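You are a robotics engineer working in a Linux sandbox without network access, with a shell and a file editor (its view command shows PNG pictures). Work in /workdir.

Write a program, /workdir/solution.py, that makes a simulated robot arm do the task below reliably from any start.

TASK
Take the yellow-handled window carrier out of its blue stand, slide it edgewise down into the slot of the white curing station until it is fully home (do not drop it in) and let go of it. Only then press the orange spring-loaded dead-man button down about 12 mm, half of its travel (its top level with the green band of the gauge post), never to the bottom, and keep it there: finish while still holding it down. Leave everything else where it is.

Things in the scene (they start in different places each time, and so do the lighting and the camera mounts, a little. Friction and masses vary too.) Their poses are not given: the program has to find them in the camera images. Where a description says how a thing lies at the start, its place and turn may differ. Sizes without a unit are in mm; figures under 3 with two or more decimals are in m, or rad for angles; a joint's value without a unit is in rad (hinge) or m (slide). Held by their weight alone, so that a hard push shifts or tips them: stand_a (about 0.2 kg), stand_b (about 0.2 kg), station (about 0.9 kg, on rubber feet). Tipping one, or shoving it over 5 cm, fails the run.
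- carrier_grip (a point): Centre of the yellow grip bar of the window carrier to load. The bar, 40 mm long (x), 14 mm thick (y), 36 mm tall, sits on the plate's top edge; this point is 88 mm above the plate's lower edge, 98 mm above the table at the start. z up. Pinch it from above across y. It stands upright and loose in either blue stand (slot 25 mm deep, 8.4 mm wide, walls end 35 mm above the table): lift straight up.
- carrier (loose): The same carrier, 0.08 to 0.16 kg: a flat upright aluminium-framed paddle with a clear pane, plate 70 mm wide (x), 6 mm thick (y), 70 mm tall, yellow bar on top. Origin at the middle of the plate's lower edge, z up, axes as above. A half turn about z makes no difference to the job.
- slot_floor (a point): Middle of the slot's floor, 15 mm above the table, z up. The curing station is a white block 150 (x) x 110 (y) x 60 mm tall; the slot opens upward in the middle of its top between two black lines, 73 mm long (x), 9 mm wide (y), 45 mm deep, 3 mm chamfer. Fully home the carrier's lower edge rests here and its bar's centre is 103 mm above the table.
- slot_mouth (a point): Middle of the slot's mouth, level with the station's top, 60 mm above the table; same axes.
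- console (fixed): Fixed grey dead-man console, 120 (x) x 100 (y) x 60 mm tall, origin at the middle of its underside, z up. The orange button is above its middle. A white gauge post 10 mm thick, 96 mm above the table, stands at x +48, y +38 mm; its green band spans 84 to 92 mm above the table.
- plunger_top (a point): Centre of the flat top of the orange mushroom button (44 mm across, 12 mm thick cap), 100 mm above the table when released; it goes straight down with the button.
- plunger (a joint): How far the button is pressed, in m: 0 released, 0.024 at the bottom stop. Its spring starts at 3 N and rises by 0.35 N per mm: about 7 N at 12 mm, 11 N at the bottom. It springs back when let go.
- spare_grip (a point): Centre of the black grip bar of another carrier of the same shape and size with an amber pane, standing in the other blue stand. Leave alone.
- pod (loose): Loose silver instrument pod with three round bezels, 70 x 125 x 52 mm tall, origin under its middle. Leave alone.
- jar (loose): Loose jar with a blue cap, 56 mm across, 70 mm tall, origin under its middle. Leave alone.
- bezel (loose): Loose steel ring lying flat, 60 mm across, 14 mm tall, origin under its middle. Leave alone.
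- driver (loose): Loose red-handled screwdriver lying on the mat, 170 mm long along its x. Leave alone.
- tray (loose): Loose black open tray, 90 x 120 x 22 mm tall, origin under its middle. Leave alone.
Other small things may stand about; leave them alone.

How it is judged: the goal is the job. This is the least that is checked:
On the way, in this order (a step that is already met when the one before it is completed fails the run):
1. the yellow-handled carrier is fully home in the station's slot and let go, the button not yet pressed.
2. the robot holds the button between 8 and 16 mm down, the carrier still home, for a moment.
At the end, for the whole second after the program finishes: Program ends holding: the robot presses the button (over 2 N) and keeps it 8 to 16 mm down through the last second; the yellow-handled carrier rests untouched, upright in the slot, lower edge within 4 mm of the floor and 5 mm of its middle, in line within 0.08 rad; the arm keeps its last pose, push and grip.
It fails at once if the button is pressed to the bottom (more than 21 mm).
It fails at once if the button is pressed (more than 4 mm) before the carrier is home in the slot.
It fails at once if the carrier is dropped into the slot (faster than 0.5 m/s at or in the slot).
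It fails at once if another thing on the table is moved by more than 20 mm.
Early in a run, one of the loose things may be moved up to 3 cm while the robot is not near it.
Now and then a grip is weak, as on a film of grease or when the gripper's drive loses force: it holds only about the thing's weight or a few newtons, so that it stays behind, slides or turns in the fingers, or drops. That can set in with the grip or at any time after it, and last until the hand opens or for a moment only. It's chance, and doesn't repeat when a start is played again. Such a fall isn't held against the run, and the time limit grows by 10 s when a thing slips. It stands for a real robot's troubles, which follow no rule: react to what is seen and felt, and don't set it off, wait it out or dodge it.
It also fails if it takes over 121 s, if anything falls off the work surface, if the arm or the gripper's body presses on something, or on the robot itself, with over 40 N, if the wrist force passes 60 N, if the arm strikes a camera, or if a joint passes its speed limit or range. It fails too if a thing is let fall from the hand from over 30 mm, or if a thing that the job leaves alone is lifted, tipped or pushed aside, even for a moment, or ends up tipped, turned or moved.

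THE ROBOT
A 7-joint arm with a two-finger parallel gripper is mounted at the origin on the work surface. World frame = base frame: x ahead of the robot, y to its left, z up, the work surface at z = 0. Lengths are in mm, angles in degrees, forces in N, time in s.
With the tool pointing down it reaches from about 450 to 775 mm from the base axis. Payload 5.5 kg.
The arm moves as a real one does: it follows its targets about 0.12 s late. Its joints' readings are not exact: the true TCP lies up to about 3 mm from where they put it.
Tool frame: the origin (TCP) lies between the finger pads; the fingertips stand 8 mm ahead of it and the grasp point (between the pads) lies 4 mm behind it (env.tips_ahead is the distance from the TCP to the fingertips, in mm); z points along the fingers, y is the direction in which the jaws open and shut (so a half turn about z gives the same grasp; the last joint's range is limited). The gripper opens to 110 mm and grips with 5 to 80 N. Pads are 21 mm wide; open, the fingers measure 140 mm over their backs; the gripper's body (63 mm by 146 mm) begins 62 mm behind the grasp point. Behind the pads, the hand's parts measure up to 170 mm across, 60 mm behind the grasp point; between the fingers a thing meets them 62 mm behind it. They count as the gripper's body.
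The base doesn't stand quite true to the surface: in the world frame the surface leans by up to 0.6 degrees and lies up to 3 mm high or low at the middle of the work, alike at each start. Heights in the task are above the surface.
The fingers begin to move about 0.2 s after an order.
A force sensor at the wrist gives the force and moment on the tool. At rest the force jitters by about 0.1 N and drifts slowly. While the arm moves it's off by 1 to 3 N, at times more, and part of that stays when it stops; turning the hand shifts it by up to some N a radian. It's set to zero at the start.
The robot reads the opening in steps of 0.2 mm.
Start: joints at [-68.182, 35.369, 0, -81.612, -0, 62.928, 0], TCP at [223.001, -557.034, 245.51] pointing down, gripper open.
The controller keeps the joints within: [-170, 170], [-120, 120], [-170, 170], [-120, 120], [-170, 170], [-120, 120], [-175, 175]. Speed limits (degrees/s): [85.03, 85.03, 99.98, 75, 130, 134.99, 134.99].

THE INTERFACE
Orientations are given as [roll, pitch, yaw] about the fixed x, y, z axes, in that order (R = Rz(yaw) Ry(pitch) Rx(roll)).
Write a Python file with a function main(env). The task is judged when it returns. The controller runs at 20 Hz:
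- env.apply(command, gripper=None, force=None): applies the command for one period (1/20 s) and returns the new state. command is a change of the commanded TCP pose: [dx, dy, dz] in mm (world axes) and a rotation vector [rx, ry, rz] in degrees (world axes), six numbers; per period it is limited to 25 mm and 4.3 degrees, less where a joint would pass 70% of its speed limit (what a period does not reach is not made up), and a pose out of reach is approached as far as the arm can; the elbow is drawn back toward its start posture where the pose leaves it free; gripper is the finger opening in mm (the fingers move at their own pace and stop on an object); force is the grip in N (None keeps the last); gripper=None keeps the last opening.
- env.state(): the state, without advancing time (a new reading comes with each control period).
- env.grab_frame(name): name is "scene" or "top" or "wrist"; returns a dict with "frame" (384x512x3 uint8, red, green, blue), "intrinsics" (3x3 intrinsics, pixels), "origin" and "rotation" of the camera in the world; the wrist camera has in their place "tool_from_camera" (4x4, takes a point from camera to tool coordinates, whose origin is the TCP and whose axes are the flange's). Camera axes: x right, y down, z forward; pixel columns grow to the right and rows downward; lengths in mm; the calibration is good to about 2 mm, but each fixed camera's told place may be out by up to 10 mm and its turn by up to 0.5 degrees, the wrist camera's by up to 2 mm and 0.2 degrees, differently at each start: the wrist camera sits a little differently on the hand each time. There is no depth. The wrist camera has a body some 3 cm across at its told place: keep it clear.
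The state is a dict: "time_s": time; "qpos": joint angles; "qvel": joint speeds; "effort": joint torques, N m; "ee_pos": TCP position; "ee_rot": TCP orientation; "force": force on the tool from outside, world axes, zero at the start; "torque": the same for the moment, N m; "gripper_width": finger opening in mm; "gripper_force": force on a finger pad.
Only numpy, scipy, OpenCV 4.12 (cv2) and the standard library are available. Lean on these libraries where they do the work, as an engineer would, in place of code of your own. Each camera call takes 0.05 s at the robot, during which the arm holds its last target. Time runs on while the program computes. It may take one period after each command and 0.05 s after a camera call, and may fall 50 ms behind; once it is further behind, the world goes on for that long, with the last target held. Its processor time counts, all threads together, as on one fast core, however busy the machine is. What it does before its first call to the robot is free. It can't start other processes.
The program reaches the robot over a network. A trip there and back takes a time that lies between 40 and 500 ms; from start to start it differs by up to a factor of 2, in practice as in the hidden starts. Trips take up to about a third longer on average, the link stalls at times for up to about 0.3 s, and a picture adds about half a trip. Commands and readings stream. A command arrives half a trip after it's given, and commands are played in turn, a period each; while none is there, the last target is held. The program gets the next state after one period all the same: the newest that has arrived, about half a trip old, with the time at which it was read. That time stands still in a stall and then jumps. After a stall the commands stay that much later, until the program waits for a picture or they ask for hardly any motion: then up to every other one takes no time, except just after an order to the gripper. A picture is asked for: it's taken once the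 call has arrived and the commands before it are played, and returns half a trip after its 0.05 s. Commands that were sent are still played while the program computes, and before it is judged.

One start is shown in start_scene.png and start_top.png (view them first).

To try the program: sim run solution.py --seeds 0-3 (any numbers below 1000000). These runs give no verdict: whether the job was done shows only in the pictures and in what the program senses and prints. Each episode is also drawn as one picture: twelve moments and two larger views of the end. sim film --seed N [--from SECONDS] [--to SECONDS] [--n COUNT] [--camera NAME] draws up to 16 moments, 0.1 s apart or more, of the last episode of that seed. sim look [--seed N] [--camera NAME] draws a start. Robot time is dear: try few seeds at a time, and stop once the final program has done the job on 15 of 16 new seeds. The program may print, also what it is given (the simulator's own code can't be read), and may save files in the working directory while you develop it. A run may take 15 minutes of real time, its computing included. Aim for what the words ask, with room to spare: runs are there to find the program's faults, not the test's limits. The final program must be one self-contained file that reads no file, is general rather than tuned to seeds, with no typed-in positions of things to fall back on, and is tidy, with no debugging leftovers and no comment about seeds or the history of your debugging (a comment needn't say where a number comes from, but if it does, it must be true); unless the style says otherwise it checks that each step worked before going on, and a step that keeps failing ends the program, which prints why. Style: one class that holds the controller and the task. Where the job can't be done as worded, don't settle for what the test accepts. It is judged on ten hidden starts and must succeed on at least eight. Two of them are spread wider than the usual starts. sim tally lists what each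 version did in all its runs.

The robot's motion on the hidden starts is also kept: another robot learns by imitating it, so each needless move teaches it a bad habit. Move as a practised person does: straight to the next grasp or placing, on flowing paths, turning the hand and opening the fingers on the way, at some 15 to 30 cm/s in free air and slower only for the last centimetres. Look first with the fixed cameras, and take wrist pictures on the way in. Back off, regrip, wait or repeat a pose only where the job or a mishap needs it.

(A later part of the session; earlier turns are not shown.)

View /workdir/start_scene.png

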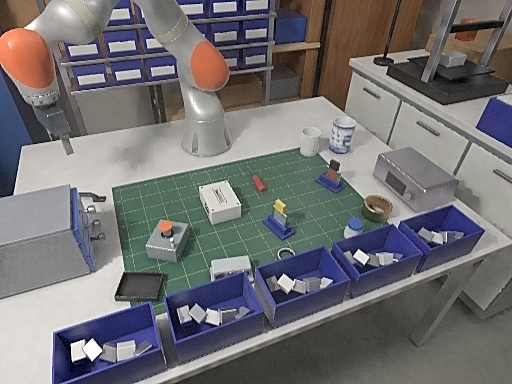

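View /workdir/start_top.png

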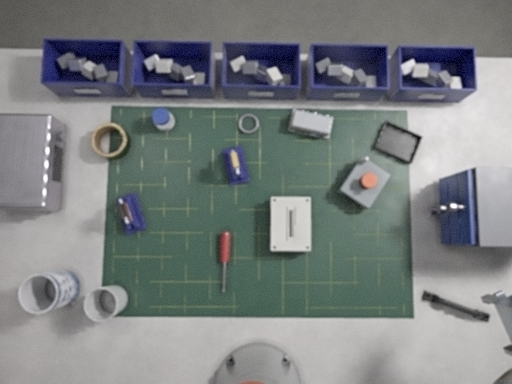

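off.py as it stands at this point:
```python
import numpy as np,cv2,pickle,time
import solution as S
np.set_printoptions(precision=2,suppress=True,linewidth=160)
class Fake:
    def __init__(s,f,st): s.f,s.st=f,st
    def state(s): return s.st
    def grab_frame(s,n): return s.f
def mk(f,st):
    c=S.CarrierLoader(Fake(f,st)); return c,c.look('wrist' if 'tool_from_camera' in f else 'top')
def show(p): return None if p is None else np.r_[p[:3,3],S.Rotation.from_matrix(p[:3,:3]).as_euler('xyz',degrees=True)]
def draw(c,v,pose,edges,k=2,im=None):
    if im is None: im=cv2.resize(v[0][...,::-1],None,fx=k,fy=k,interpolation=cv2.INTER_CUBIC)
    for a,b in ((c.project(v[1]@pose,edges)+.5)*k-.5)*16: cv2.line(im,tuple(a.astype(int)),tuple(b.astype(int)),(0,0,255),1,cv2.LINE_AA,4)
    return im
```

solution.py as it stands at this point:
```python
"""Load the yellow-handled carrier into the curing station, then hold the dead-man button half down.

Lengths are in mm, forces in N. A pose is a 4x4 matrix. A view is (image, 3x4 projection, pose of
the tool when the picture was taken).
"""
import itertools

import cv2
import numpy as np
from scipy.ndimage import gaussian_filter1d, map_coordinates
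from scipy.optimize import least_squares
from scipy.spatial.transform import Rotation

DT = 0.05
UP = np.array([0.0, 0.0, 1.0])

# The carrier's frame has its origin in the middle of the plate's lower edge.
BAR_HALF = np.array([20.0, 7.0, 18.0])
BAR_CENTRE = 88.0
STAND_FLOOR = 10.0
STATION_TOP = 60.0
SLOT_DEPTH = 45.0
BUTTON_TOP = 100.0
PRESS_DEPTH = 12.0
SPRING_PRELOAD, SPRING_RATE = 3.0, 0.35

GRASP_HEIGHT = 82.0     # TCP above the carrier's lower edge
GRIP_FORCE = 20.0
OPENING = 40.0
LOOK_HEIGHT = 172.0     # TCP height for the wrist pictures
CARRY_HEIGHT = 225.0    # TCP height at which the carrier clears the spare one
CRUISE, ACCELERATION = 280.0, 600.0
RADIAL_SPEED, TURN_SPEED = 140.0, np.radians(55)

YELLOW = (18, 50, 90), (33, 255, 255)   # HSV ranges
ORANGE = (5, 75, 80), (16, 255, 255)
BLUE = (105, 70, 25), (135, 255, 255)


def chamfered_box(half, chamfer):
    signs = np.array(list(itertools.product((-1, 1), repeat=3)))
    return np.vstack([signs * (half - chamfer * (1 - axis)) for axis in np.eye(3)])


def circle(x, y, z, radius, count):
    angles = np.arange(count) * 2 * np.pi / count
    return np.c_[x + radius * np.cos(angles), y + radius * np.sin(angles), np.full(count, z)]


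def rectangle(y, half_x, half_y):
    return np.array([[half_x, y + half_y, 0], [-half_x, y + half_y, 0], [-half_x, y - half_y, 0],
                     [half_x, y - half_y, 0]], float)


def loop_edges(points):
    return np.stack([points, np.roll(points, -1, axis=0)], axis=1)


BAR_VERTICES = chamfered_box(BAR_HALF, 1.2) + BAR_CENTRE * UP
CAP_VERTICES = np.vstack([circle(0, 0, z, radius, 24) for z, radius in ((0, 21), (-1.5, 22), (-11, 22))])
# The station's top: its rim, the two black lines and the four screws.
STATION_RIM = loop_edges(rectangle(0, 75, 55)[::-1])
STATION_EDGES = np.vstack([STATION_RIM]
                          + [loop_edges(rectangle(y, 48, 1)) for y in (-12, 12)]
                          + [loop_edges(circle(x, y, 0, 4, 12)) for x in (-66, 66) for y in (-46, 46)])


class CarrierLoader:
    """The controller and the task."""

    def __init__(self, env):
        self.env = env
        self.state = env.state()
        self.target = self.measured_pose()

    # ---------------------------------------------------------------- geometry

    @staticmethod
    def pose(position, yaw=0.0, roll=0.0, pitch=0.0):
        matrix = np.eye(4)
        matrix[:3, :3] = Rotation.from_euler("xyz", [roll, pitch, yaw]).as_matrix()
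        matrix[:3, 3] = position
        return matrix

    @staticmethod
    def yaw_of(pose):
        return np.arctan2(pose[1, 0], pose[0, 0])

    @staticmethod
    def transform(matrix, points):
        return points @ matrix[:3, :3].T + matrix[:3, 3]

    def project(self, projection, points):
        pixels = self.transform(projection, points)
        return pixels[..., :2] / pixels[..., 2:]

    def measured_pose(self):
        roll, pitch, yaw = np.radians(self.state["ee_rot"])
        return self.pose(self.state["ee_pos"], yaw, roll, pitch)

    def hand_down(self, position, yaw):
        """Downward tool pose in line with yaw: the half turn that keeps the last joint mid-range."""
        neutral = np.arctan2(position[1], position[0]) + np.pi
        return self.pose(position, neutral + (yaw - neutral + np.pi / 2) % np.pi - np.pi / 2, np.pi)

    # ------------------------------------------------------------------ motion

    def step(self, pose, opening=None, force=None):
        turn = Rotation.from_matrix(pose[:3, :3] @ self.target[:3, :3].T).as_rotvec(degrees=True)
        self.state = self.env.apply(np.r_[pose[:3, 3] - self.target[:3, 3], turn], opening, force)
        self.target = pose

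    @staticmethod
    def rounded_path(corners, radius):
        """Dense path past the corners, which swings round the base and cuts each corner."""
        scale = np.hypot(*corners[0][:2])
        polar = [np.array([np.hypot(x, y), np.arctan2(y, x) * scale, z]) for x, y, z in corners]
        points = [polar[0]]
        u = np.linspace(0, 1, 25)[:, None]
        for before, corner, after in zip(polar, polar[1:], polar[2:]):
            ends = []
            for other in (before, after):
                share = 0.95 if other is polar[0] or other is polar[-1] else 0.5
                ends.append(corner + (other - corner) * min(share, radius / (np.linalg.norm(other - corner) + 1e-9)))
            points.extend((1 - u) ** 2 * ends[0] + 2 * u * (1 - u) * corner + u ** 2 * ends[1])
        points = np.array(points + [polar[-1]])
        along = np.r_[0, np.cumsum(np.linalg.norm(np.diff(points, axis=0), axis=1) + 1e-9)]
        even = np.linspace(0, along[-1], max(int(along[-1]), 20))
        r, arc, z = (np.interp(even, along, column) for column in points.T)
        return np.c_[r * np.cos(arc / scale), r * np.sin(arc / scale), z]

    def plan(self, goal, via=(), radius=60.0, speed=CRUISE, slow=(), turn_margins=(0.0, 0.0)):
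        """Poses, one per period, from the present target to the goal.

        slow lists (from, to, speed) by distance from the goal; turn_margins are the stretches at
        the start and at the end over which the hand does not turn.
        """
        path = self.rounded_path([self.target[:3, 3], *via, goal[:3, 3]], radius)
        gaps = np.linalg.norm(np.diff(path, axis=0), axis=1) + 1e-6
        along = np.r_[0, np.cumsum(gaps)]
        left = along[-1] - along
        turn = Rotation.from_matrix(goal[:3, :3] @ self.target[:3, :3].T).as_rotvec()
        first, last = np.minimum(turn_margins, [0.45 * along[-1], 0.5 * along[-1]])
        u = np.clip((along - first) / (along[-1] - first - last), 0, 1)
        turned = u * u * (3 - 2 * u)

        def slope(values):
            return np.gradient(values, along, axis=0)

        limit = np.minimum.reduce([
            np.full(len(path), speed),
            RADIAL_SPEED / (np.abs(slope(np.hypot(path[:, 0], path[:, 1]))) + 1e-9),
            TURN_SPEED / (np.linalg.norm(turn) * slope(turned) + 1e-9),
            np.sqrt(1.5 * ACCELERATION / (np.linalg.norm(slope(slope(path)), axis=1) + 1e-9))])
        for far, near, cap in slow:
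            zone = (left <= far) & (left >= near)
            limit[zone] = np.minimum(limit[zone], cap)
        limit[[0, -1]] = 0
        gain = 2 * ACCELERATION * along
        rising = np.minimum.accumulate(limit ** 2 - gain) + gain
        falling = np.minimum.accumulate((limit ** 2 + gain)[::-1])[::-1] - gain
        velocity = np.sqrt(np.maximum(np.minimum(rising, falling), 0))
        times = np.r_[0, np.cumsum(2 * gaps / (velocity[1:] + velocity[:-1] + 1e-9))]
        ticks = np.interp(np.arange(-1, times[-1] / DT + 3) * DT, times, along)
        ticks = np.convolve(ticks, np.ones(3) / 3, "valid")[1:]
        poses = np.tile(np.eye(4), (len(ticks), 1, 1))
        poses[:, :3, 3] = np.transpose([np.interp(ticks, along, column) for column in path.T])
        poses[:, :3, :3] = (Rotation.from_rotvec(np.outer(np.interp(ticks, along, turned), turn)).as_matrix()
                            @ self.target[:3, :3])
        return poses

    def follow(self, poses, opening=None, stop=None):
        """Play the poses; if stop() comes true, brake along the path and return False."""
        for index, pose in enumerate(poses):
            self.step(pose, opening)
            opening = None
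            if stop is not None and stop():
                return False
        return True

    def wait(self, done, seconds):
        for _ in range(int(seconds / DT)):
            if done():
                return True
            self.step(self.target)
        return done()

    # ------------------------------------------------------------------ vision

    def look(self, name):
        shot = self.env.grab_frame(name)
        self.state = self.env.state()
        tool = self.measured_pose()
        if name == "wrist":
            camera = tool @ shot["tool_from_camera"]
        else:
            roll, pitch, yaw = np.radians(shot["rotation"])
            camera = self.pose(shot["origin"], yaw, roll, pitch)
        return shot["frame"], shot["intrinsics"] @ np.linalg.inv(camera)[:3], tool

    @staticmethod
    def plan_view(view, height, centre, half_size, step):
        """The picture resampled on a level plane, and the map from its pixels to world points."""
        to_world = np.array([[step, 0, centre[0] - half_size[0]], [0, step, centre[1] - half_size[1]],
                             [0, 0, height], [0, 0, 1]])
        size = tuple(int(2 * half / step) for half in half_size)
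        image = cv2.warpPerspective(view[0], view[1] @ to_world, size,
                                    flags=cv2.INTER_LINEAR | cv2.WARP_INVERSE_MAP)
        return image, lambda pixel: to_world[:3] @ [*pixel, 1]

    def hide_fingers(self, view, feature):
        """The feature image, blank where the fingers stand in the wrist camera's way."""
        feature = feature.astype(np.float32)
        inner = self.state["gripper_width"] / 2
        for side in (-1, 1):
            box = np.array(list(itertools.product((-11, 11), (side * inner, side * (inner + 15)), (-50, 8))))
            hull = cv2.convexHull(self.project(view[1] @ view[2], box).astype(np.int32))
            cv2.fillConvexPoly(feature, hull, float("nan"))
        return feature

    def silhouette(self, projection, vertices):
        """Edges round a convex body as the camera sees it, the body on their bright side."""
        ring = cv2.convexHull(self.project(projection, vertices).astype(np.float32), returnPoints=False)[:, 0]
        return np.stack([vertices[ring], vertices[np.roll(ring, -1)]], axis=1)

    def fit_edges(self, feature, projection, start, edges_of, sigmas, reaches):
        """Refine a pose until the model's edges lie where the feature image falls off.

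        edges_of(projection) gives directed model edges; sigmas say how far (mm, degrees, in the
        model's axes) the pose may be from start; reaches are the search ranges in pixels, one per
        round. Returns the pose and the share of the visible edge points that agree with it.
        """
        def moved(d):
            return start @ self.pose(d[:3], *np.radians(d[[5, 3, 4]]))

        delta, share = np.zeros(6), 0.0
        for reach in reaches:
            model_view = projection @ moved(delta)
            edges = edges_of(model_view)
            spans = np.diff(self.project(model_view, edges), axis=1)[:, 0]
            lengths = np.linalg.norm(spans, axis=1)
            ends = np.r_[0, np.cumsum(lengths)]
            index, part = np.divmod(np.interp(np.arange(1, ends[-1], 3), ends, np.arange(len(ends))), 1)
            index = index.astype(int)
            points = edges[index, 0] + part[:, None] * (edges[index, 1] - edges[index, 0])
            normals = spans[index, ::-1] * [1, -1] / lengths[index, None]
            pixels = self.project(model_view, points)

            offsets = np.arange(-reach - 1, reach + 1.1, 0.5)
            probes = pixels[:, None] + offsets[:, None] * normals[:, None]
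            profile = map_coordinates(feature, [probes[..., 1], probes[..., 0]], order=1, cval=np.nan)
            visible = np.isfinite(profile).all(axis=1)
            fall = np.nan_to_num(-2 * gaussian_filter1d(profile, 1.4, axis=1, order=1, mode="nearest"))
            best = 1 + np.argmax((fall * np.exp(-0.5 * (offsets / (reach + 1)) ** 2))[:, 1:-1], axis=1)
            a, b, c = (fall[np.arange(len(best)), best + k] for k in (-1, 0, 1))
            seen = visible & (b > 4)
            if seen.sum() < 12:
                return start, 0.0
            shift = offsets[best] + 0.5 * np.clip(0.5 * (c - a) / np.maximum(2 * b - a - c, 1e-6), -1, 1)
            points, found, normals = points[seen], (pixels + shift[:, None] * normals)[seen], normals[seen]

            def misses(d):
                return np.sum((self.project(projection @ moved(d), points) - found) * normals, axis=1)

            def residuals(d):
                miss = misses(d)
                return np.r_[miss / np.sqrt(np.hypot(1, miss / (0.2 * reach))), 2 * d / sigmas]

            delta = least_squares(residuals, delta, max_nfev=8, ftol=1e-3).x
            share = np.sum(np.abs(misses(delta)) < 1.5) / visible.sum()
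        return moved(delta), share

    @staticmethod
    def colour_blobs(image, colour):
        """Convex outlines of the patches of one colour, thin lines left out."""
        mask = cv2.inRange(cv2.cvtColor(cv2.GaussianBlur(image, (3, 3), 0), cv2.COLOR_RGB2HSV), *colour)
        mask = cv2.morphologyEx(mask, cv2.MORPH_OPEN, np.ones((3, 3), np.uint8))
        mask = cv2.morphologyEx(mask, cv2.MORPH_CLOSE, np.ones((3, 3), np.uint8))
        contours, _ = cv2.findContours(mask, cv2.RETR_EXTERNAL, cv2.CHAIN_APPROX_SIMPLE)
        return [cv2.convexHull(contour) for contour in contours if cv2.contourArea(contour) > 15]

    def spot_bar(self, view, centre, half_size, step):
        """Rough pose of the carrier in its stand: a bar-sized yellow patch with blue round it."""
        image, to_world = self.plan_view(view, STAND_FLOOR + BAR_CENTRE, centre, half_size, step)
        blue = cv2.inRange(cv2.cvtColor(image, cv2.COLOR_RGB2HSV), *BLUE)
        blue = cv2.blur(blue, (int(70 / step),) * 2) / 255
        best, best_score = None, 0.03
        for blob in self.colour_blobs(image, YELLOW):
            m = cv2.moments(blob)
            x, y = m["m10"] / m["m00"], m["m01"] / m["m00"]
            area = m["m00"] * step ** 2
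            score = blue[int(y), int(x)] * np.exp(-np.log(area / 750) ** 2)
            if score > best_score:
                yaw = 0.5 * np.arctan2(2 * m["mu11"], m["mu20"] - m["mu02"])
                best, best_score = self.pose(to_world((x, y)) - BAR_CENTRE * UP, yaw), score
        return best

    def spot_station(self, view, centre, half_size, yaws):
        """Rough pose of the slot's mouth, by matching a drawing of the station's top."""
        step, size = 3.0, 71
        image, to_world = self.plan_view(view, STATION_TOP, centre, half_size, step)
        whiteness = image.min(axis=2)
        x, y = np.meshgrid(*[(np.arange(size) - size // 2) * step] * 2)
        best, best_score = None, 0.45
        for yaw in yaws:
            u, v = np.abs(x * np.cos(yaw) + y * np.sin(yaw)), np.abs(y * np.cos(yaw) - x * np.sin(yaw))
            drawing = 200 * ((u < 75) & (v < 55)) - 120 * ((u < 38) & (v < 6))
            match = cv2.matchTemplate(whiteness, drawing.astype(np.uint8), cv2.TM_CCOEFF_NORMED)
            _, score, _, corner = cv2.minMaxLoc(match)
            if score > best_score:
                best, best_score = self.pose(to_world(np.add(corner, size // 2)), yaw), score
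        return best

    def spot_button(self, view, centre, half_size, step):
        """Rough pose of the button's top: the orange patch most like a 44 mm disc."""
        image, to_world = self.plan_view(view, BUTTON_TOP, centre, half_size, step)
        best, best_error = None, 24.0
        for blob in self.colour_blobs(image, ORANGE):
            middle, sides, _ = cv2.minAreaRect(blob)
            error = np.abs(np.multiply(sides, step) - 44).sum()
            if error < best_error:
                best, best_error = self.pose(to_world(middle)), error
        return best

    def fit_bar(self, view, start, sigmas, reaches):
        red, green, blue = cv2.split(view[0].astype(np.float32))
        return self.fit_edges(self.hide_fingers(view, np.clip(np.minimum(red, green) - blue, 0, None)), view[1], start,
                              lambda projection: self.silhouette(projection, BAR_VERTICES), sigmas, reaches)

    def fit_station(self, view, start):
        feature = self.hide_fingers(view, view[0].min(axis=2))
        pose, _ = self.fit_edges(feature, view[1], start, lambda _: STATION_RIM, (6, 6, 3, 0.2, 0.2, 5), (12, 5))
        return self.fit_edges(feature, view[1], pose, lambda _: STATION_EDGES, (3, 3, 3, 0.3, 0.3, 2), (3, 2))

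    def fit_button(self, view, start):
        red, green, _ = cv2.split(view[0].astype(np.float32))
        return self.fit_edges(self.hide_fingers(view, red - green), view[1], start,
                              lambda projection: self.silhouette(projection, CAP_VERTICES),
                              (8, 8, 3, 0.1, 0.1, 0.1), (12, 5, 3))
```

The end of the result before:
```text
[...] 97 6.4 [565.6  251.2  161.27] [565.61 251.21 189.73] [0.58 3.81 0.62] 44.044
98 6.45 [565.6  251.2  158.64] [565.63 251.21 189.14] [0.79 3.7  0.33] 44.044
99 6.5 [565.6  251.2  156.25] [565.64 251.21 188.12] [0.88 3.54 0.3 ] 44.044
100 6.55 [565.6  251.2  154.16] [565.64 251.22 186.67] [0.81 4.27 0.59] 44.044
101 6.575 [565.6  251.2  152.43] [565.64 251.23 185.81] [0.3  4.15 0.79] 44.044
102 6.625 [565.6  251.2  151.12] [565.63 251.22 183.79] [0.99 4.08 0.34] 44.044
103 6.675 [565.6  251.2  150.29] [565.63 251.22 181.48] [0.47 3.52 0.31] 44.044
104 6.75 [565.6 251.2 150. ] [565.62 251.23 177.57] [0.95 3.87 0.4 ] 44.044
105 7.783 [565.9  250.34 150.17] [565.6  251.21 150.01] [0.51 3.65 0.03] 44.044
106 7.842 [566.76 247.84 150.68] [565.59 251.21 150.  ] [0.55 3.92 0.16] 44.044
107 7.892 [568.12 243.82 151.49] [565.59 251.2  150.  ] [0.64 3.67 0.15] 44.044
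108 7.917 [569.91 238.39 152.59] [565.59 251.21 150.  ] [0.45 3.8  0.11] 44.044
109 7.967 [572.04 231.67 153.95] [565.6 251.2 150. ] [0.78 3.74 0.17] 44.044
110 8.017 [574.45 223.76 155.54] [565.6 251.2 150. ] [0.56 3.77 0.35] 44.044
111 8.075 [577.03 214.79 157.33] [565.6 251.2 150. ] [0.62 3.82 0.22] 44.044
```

```bash
cd /workdir; python3 - <<'E'
s=open('solution.py').read()
s=s.replace('''        shot = self.env.grab_frame(name)
''','''        if name == "wrist":
            self.hold(SETTLE_TIME)
        shot = self.env.grab_frame(name)
''')
s=s.replace('''    def wait(self''','''    def hold(self, seconds):
        for _ in range(round(seconds / DT)):
            self.step(self.target)

    def wait(self''')
s=s.replace('CRUISE, ACC','SETTLE_TIME = 0.25      # for the arm to catch up with its target before a wrist picture\nCRUISE, ACC')
s+='''
    def arrived(self):
        return np.linalg.norm(self.state["ee_pos"] - self.target[:3, 3]) < 0.3

    def run(self):
        v = self.look("top")
        A = ((560, 0), (320, 620))
        carrier = self.spot_bar(v, *A, 2)
        station = self.spot_station(v, *A, np.radians(np.arange(-90, 90, 6)))
        button = self.spot_button(v, *A, 2)
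        goal = self.hand_down([*carrier[:2, 3], LOOK_HEIGHT], self.yaw_of(carrier))
        self.follow(self.plan(goal), OPENING)
        v = self.look("wrist")
        r = self.spot_bar(v, goal[:2, 3], (90, 90), 1)
        c, sh = self.fit_bar(v, r, (8, 8, 3, .1, .1, 10), (10, 5, 3))
        print("carrier", c[:3, 3], sh)
        off = c[:3, 3] - carrier[:3, 3]
        goal = self.hand_down(c[:3, 3] + GRASP_HEIGHT * UP, self.yaw_of(c))
        self.follow(self.plan(goal, [goal[:3, 3] + 45 * UP], 25, slow=[(10, 0, 60)], turn_margins=(0, 30)))
        self.step(self.target, 0, GRIP_FORCE)
        self.wait(lambda: self.state["gripper_force"] > 10, 2)
        held = np.linalg.inv(self.target) @ c
        self.look("wrist")
        goal = self.hand_down([*(station[:2, 3] + off[:2]), LOOK_HEIGHT + 4], self.yaw_of(station))
        self.follow(self.plan(goal, [[*self.target[:2, 3], CARRY_HEIGHT], [*goal[:2, 3], CARRY_HEIGHT]], 45, turn_margins=(50, 0)))
        v = self.look("wrist")
        r = self.spot_station(v, goal[:2, 3], (170, 170), self.yaw_of(station) + np.radians(np.arange(-12, 13, 3)))
        st, sh = self.fit_station(v, r)
        print("station", st[:3, 3], sh)
        c, sh = self.fit_bar(v, v[2] @ held, (3, 3, 3, .1, .1, .1), (8, 4, 3))
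        print("held", held[:3, 3], (np.linalg.inv(v[2]) @ c)[:3, 3], sh)
        goal = self.hand_down(st[:3, 3] - (SLOT_DEPTH + 1.5) * UP, self.yaw_of(st))
        goal[:3, 3] -= goal[:3, :3] @ held[:3, 3]
        poses = self.plan(goal, [goal[:3, 3] + 62 * UP], 10, speed=80, slow=[(50, 41, 30), (6, 0, 12)], turn_margins=(0, 52))
        self.follow(poses[:-16])
        self.step(poses[-16], None, 8)
        self.follow(poses[-15:])
        self.wait(self.arrived, 1.2)
        self.step(self.target, OPENING)
        self.hold(0.2)
        v = self.look("wrist")
        c, sh = self.fit_bar(v, self.pose(st[:3, 3] - SLOT_DEPTH * UP, self.yaw_of(st)), (3, 3, 3, .1, .1, .1), (8, 4, 3))
        print("home", (np.linalg.inv(st) @ c)[:3, 3], sh)
        goal = self.hand_down([*(button[:2, 3] + off[:2]), 160], self.yaw_of(st))
        poses = self.plan(goal, [[*self.target[:2, 3], 165]], 30)
        self.follow(poses[:14])
        self.follow(poses[14:], 0)
        v = self.look("wrist")
        b, sh = self.fit_button(v, self.spot_button(v, goal[:2, 3], (90, 90), 1))
        print("button", b[:3, 3], sh)
        goal = self.target.copy()
        goal[:3, 3] = b[:3, 3] + (8 - 11) * UP
        self.follow(self.plan(goal, [goal[:3, 3] + 30 * UP], 15, slow=[(16, 0, 20)]))
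        self.hold(1.5)


def main(env):
    CarrierLoader(env).run()
'''
open('solution.py','w').write(s)
E
cat > wrap.txt <<'E'

import pickle as _pk, os as _os
class _Rec:
    def __init__(s,env): s.e=env; s.log=[]; s.pics=[]; s.tips_ahead=env.tips_ahead; s.p=env.state()['ee_pos'].copy()
    def state(s): return s.e.state()
    def apply(s,c,gripper=None,force=None):
        st=s.e.apply(c,gripper,force); s.p=s.p+c[:3]; s.log.append((s.p,gripper,force,st)); return st
    def grab_frame(s,n):
        f=s.e.grab_frame(n); s.pics.append((f,s.e.state(),len(s.log))); return f
_main=main
def main(env):
    np.set_printoptions(precision=2,suppress=True,linewidth=160)
    r=_Rec(env)
    try: _main(r)
    finally:
        i=0
        while _os.path.exists(f'data/r{i}.pkl'): i+=1
        _pk.dump((r.pics,r.log),open(f'data/r{i}.pkl','wb')); print('saved',i)
E
cat > dev.sh <<'E'
cat solution.py wrap.txt $2 > dev.py; sim run dev.py --seeds $1
E
cat > v.py <<'E'
from off import *
import sys
ims=[]
for i in sys.argv[1:]:
    pics,log=pickle.load(open(f'data/r{i}.pkl','rb'))
    ims+=[p[0]['frame'][...,::-1] for p in pics]
while len(ims)%3: ims.append(ims[0]*0)
cv2.imwrite('m.png',np.vstack([np.hstack(ims[i:i+3]) for i in range(0,len(ims),3)]))
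E
cat > l.py <<'E'
from off import *
import sys
pics,log=pickle.load(open(f'data/r{sys.argv[1]}.pkl','rb'))
print([p[2] for p in pics],len(log))
a,b,k=(list(map(int,sys.argv[2:]))+[1])[:3]
for i in range(a,min(b,len(log)),k):
    p,g,f,s=log[i]; print(i,'%.2f'%s['time_s'],p,s['ee_pos'],s['force'],'%.1f %.1f'%(s['gripper_width'],s['gripper_force']),g if g is not None else '',f or '')
E
sh dev.sh 1-2; python3 v.py 0 1; python3 l.py 0 95 420 2
```

View /workdir/m.png

```text
seed 1: ran (24.58 s, 0.07 s of it while the program computed)
  peaks (forces smoothed over 0.04 s; joint_speed as a share of its limit): {'wrist_N': 34.8, 'joint_speed': 0.32}
  printed:
    carrier [573.57 241.91   7.97] 0.9605263157894737
    station [631.85 -23.21  63.82] 0.896484375
    held [ 0.  0. 82.] [ 0.  0. 82.] 0.0
    home [ -0.19   0.02 -45.  ] 0.0
    button [ 391.91 -428.58   97.89] 1.0
    saved 1
seed 2: ran (25.19 s)
  peaks (forces smoothed over 0.04 s; joint_speed as a share of its limit): {'wrist_N': 34.7, 'joint_speed': 0.37}
  printed:
    carrier [445.99 276.5    7.63] 0.7066666666666667
    station [460.25 -81.07  62.04] 0.9789915966386554
    held [ 0.  0. 82.] [ 0.78  0.18 82.89] 1.0
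    home [ -0.24   0.05 -45.  ] 0.0
    button [ 413.58 -312.79   97.73] 0.9552238805970149
    saved 0
seed 1 drawn, picture: /workdir/pics/film_5_1.png
seed 2 drawn, picture: /workdir/pics/film_5_2.png
2 run
[0, 87, 131, 191, 263, 303] 362
95 6.27 [446.18 276.58 117.95] [456.23 280.81 172.  ] [-0.13  1.01  0.25] 39.9 0.0  
97 6.35 [445.99 276.5  104.84] [456.23 280.81 172.  ] [-0.39  1.22  0.27] 39.9 0.0  
99 6.47 [445.99 276.5   96.96] [456.23 280.8  171.97] [-0.18  1.14  0.68] 39.9 0.0  
101 6.57 [445.99 276.5   91.71] [455.83 280.64 170.3 ] [0.31 1.33 0.89] 39.9 0.0  
103 6.67 [445.99 276.5   89.75] [454.11 279.95 163.82] [0.   1.12 0.87] 39.9 0.0  
105 6.78 [445.99 276.5   89.63] [451.23 278.77 152.07] [0.23 1.8  1.04] 39.9 0.0 0 20.0
107 6.88 [445.99 276.5   89.63] [448.25 277.52 135.41] [-0.07  0.54  1.69] 39.9 0.0  
109 6.97 [445.99 276.5   89.63] [446.51 276.76 118.43] [-0.9   0.4  -1.37] 39.9 0.0  
111 7.07 [445.99 276.5   89.63] [446.03 276.53 106.55] [-0.4   1.13 -1.12] 39.9 0.0  
113 7.17 [445.99 276.5   89.63] [445.94 276.48  97.99] [ 0.2   1.11 -0.67] 39.9 0.0  
115 7.29 [445.99 276.5   89.63] [445.9  276.46  91.72] [-0.43  0.77 -0.31] 39.9 0.0  
117 7.37 [445.99 276.5   89.63] [445.91 276.46  90.23] [-0.4   1.27 -0.28] 39.9 0.0  
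119 7.44 [445.99 276.5   89.63] [445.94 276.48  89.78] [-0.19  1.05  0.07] 39.9 0.0  
121 7.53 [445.99 276.5   89.63] [445.97 276.49  89.65] [0.02 1.25 0.22] 39.4 0.0  
123 7.57 [445.99 276.5   89.63] [445.98 276.49  89.64] [-0.28  1.27  0.15] 31.0 0.0  
125 7.67 [445.99 276.5   89.63] [445.97 276.49  89.62] [-0.39  1.31 -0.01] 14.0 20.0  
127 7.87 [445.99 276.5   89.63] [445.98 276.49  89.62] [-0.44  1.3  -0.09] 14.0 20.0  
129 7.97 [445.99 276.5   89.63] [445.98 276.49  89.62] [-0.14  1.19 -0.09] 14.0 20.0  
131 8.93 [445.99 276.5   90.91] [445.96 276.52  89.62] [-0.08  1.38 -0.29] 14.0 20.0  
133 9.03 [445.99 276.5   96.88] [445.98 276.5   89.62] [-0.52  1.38 -0.49] 14.0 20.0  
135 9.19 [445.99 276.5  108.88] [445.98 276.5   89.62] [-0.19  1.23 -0.15] 14.0 20.0  
137 9.30 [445.99 276.5  126.88] [445.98 276.49  89.62] [-0.32  1.18 -0.38] 14.0 20.0  
139 9.40 [445.99 276.5  150.63] [445.98 276.49  89.62] [-0.28  1.27 -0.23] 14.0 20.0  
141 9.50 [445.99 276.5  175.58] [445.97 276.5   89.62] [-0.08  1.41 -0.33] 14.0 20.0  
143 9.60 [446.61 274.92 195.66] [445.97 276.42  89.87] [ 0.06  0.8  -1.93] 14.0 20.0  
145 9.62 [449.1  268.43 210.78] [445.94 276.41  90.1 ] [-0.25  1.09 -2.2 ] 14.0 20.0  
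147 9.79 [453.41 256.54 220.62] [445.84 276.4   99.72] [-0.29  0.56 -2.56] 14.0 20.0  
149 9.88 [458.98 239.57 224.79] [445.87 276.41 110.25] [-0.5   1.26 -3.09] 14.0 20.0  
151 9.97 [465.26 217.53 225.  ] [446.04 276.46 127.81] [ 0.54  0.48 -0.05] 14.0 20.0  
153 10.09 [471.38 191.14 225.  ] [446.04 276.48 151.97] [ 0.44  0.45 -1.13] 14.0 20.0  
155 10.19 [476.2  163.56 225.  ] [446.28 276.38 175.27] [-0.93  0.84 -0.22] 14.0 20.0  
157 10.29 [479.46 135.76 225.  ] [447.16 274.16 195.04] [-0.19  1.47 -0.37] 14.0 20.0  
159 10.35 [481.12 107.81 225.  ] [448.4  270.83 204.38] [-0.69  2.16 -0.18] 14.0 20.0  
161 10.42 [481.16  79.81 225.  ] [450.59 264.87 212.93] [-1.14  2.19  0.45] 14.0 20.0  
163 10.53 [479.57  51.86 225.  ] [455.67 250.26 221.63] [-0.28  2.83 -0.19] 14.0 20.0  
165 10.62 [476.34  24.05 225.  ] [461.48 231.53 224.37] [ 0.01  2.66 -1.13] 14.0 20.0  
167 10.80 [471.45  -3.51 225.  ] [471.99 188.07 224.94] [-0.16  1.02 -0.6 ] 14.0 20.0  
169 10.88 [465.04 -30.18 225.  ] [475.94 165.25 224.96] [-0.49  0.5  -0.36] 14.0 20.0  
171 11.01 [458.26 -52.8  225.  ] [479.89 130.52 224.97] [ 0.57  0.79 -0.59] 14.0 20.0  
173 11.11 [452.29 -69.83 223.25] [481.24 102.56 224.97] [-1.36  1.44 -0.52] 14.0 20.0  
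175 11.21 [447.41 -82.33 215.95] [480.99  74.57 224.98] [ 0.83  0.5  -0.28] 14.0 20.0  
177 11.29 [444.12 -90.18 202.65] [479.95  56.4  224.98] [-0.25  2.84 -0.92] 14.0 20.0  
179 11.38 [442.92 -92.95 188.49] [478.18  38.25 224.97] [ 0.41  0.96 -1.4 ] 14.0 20.0  
181 11.48 [442.76 -93.31 179.54] [473.96   9.49 224.97] [ 0.17  1.45 -1.1 ] 14.0 20.0  
183 11.58 [442.76 -93.31 176.29] [468.3  -17.45 224.97] [ 0.94 -0.09 -2.21] 14.0 20.0  
185 11.67 [442.76 -93.31 176.  ] [462.82 -38.1  224.98] [ 0.03  0.08 -1.75] 14.0 20.0  
187 11.77 [442.76 -93.31 176.  ] [456.39 -58.51 224.37] [-0.26  0.18  0.52] 14.0 20.0  
189 11.87 [442.76 -93.31 176.  ] [450.85 -73.95 220.29] [ 0.22 -0.83  0.64] 14.0 20.0  
191 12.83 [443.61 -92.75 175.21] [442.72 -93.31 175.97] [ 0.11  0.89 -0.91] 14.0 20.0  
193 12.91 [447.2  -90.33 171.85] [442.72 -93.31 175.97] [ 0.27  0.86 -1.06] 14.0 20.0  
195 13.01 [452.33 -86.77 167.03] [442.72 -93.31 175.97] [ 0.16  0.91 -1.11] 14.0 20.0  
197 13.10 [457.09 -83.37 161.62] [442.72 -93.31 175.97] [ 0.01  0.84 -0.82] 14.0 20.0  
199 13.23 [459.81 -81.39 154.48] [442.72 -93.31 175.97] [-0.05  0.89 -1.09] 14.0 20.0  
201 13.34 [460.25 -81.07 148.29] [442.74 -93.29 175.96] [-0.15  0.5  -0.68] 14.0 20.0  
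203 13.44 [460.25 -81.07 144.83] [443.74 -92.63 175.06] [-0.65  0.45 -0.6 ] 14.0 20.0  
205 13.52 [460.25 -81.07 141.83] [445.95 -91.21 173.03] [-0.56  0.49 -0.56] 14.0 20.0  
207 13.62 [460.25 -81.07 138.38] [450.39 -88.14 168.8 ] [ 0.08  0.15 -0.42] 14.0 20.0  
209 13.75 [460.25 -81.07 132.19] [455.59 -84.45 163.25] [ 0.11  0.59 -0.79] 14.0 20.0  
211 13.84 [460.25 -81.07 124.23] [458.5  -82.38 157.74] [ 0.61  0.72 -0.92] 14.0 20.0  
213 13.94 [460.25 -81.07 116.23] [459.87 -81.31 151.29] [ 0.46  1.33 -1.71] 14.0 20.0  
215 14.04 [460.25 -81.07 108.44] [460.11 -81.12 146.63] [-0.02  0.97 -1.43] 14.0 20.0  
217 14.14 [460.25 -81.07 103.4 ] [460.19 -81.07 143.3 ] [ 0.41  1.06 -0.68] 14.0 20.0  
219 14.24 [460.25 -81.07 101.65] [460.27 -81.09 140.07] [-2.98  1.23 14.31] 14.0 20.0  
221 14.34 [460.25 -81.07 100.45] [460.38 -81.08 135.3 ] [-5.91  2.79 19.56] 14.0 20.0  
223 14.45 [460.25 -81.07  99.25] [459.88 -80.94 127.56] [-15.75   4.79  32.16] 14.0 20.0  
225 14.55 [460.25 -81.07  98.32] [459.94 -80.97 119.55] [-7.78  2.82 12.54] 14.0 8.0  
227 14.64 [460.25 -81.07  97.75] [459.86 -80.97 112.31] [-8.33  3.52 12.74] 14.0 8.0  
229 14.74 [460.25 -81.07  97.54] [459.69 -80.92 106.03] [-9.09  3.19 11.47] 13.8 8.0  
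231 14.77 [460.25 -81.07  97.54] [459.65 -80.92 104.93] [-8.76  3.21 10.15] 13.8 8.0  
233 14.87 [460.25 -81.07  97.54] [459.81 -80.95 102.68] [-6.18  2.31  7.34] 13.8 8.0  
235 15.03 [460.25 -81.07  97.54] [459.85 -80.97 100.62] [-6.    2.12  6.6 ] 13.8 8.0  
237 15.09 [460.25 -81.07  97.54] [459.85 -80.97  99.92] [-6.42  2.59  6.29] 13.8 8.0  
239 15.19 [460.25 -81.07  97.54] [459.86 -80.97  98.84] [-5.77  2.39  5.51] 13.8 8.0  
241 15.33 [460.25 -81.07  97.54] [459.85 -80.97  97.85] [-5.78  2.53  5.44] 13.8 8.0  
243 15.44 [460.25 -81.07  97.54] [459.85 -80.98  97.57] [-5.25  2.44  5.45] 13.8 8.0  
245 15.55 [460.25 -81.07  97.54] [459.86 -80.97  97.52] [-5.34  2.37  5.4 ] 13.8 8.0  
247 15.65 [460.25 -81.07  97.54] [459.85 -80.98  97.51] [-5.43  2.44  5.33] 13.8 8.0  
249 15.73 [460.25 -81.07  97.54] [459.86 -80.96  97.51] [-5.38  2.22  5.8 ] 13.8 8.0  
251 15.83 [460.25 -81.07  97.54] [459.86 -80.97  97.51] [-5.36  2.25  5.61] 13.8 8.0  
253 15.86 [460.25 -81.07  97.54] [459.86 -80.97  97.52] [-5.6   2.37  5.46] 13.8 8.0 40.0 
255 15.96 [460.25 -81.07  97.54] [459.86 -80.97  97.51] [-5.45  2.55  5.57] 13.8 8.0  
257 16.13 [460.25 -81.07  97.54] [459.86 -80.97  97.51] [-5.4   2.28  5.44] 13.8 8.0  
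259 16.21 [460.25 -81.07  97.54] [459.86 -80.99  97.51] [-5.35  2.26  5.47] 13.8 8.0  
261 16.31 [460.25 -81.07  97.54] [459.86 -80.96  97.51] [-5.54  2.34  5.66] 13.8 8.0  
263 17.25 [460.25 -81.07  98.83] [460.24 -81.08  97.54] [ 0.15  0.87 -0.05] 39.9 0.0  
265 17.46 [460.25 -81.07 104.8 ] [460.24 -81.07  97.54] [ 0.12  0.75 -0.02] 39.9 0.0  
267 17.56 [460.25 -81.07 116.8 ] [460.24 -81.06  97.54] [0.08 0.83 0.18] 39.9 0.0  
269 17.66 [460.25 -81.07 134.23] [460.25 -81.07  97.55] [ 0.07  0.78 -0.2 ] 39.9 0.0  
271 17.74 [460.42 -84.19 151.15] [460.25 -81.07  97.54] [0.18 0.63 0.11] 39.9 0.0  
273 17.84 [460.81 -94.34 161.31] [460.24 -81.07  97.54] [0.03 0.95 0.02] 39.9 0.0  
275 17.94 [ 460.97 -111.54  164.33] [460.18 -81.03  98.37] [ 0.    0.68 -0.82] 39.9 0.0  
277 18.03 [ 460.16 -134.92  163.83] [460.14 -81.04 102.18] [-0.26  0.21 -0.8 ] 39.9 0.0 0 
279 18.03 [ 457.73 -162.17  163.25] [460.14 -81.04 102.18] [-0.26  0.21 -0.8 ] 39.9 0.0  
281 18.13 [ 453.62 -189.85  162.66] [460.14 -81.04 111.41] [ 0.11  1.27 -1.47] 39.9 0.0  
283 18.30 [ 447.92 -217.26  162.08] [460.49 -81.13 131.81] [ 0.06  1.35 -0.92] 39.9 0.0  
285 18.43 [ 440.65 -244.26  161.51] [460.4 -83.5 146.4] [-0.08  2.38  0.96] 39.9 0.0  
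287 18.53 [ 432.45 -269.19  160.98] [460.95 -92.67 158.36] [0.2  3.19 0.33] 39.9 0.0  
289 18.63 [ 424.92 -288.88  160.55] [ 461.19 -108.19  163.11] [0.35 2.62 0.71] 39.9 0.0  
291 18.74 [ 419.03 -302.77  160.25] [ 460.42 -132.03  163.74] [1.33 3.18 0.21] 39.9 0.0  
293 18.82 [ 415.3  -311.01  160.07] [ 458.93 -151.52  163.45] [0.97 1.94 0.17] 38.5 0.0  
295 18.92 [ 413.89 -314.02  160.01] [ 455.5  -178.85  162.9 ] [ 0.5   1.02 -0.25] 10.2 0.0  
297 18.97 [ 413.76 -314.31  160.  ] [ 453.16 -192.62  162.62] [ 0.66  1.53 -0.63] 3.6 0.0  
299 19.09 [ 413.76 -314.31  160.  ] [ 445.59 -226.74  161.89] [ 0.37 -0.32 -1.15] 0.5 0.0  
301 19.25 [ 413.76 -314.31  160.  ] [ 433.27 -266.91  161.03] [-0.43 -1.15  0.25] 0.5 0.0  
303 20.38 [ 413.75 -314.26  158.71] [ 413.75 -314.33  160.01] [-0.17  0.8  -0.06] 0.5 0.0  
305 20.43 [ 413.72 -314.    152.75] [ 413.75 -314.31  160.  ] [0.12 1.03 0.18] 0.5 0.0  
307 20.52 [ 413.66 -313.49  140.79] [ 413.75 -314.32  160.  ] [ 0.06  0.97 -0.23] 0.5 0.0  
309 20.64 [ 413.6  -312.98  125.97] [ 413.75 -314.32  160.  ] [ 0.14  0.76 -0.14] 0.5 0.0  
311 20.80 [ 413.58 -312.81  115.23] [ 413.74 -314.31  160.  ] [0.09 0.72 0.12] 0.5 0.0  
313 20.89 [ 413.58 -312.79  110.18] [ 413.75 -314.32  160.  ] [-0.01  0.92 -0.06] 0.5 0.0  
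315 20.99 [ 413.58 -312.79  107.95] [ 413.82 -314.29  159.17] [-0.01  0.71  0.6 ] 0.5 0.0  
317 21.06 [ 413.58 -312.79  105.95] [ 413.82 -314.24  156.81] [0.08 1.34 1.41] 0.5 0.0  
319 21.16 [ 413.58 -312.79  103.95] [ 413.82 -313.95  148.98] [-0.34  0.74  0.69] 0.5 0.0  
321 21.24 [ 413.58 -312.79  101.95] [ 413.78 -313.53  138.64] [-0.6   1.92  0.35] 0.5 0.0  
323 21.40 [ 413.58 -312.79   99.95] [ 413.51 -312.84  119.41] [-0.21  0.85 -1.87] 0.5 0.0  
325 21.51 [ 413.58 -312.79   97.95] [ 413.51 -312.77  112.9 ] [ 0.29  0.91 -0.63] 0.5 0.0  
327 21.61 [ 413.58 -312.79   96.09] [ 413.55 -312.79  109.44] [-0.8   1.07  2.79] 0.5 1.6  
329 21.70 [ 413.58 -312.79   94.98] [ 413.57 -312.81  107.38] [-0.94  1.11  4.49] 0.5 1.9  
331 21.80 [ 413.58 -312.79   94.73] [ 413.58 -312.82  105.34] [-0.9   1.17  4.48] 0.5 2.3  
333 21.89 [ 413.58 -312.79   94.73] [ 413.6  -312.83  103.52] [-0.5   1.06  5.77] 0.5 2.6  
335 21.98 [ 413.58 -312.79   94.73] [ 413.62 -312.84  101.7 ] [-0.74  1.12  5.94] 0.5 2.9  
337 22.08 [ 413.58 -312.79   94.73] [ 413.63 -312.86   99.72] [-0.65  1.44  6.73] 0.5 3.3  
339 22.19 [ 413.58 -312.79   94.73] [ 413.64 -312.86   97.61] [-1.11  1.63  7.34] 0.5 3.6  
341 22.29 [ 413.58 -312.79   94.73] [ 413.65 -312.86   96.13] [-0.92  1.73  7.86] 0.5 3.9  
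343 22.39 [ 413.58 -312.79   94.73] [ 413.66 -312.86   95.24] [-0.67  1.38  8.14] 0.5 4.0  
345 22.49 [ 413.58 -312.79   94.73] [ 413.66 -312.87   94.97] [-1.06  1.36  8.25] 0.5 4.0  
347 22.58 [ 413.58 -312.79   94.73] [ 413.67 -312.87   94.92] [-0.97  1.47  8.27] 0.5 4.0  
349 22.68 [ 413.58 -312.79   94.73] [ 413.66 -312.87   94.92] [-1.2   1.6   8.31] 0.5 4.0  
351 22.80 [ 413.58 -312.79   94.73] [ 413.67 -312.88   94.92] [-1.15  1.22  8.17] 0.5 4.0  
353 22.90 [ 413.58 -312.79   94.73] [ 413.67 -312.88   94.92] [-1.19  1.47  8.19] 0.5 4.0  
355 23.00 [ 413.58 -312.79   94.73] [ 413.66 -312.88   94.91] [-1.21  1.39  8.3 ] 0.5 4.0  
357 23.08 [ 413.58 -312.79   94.73] [ 413.67 -312.88   94.92] [-0.95  1.55  7.94] 0.5 4.0  
359 23.18 [ 413.58 -312.79   94.73] [ 413.67 -312.87   94.91] [-0.99  1.56  8.25] 0.5 4.0  
361 23.30 [ 413.58 -312.79   94.73] [ 413.67 -312.87   94.91] [-0.92  1.42  8.26] 0.5 4.0
```

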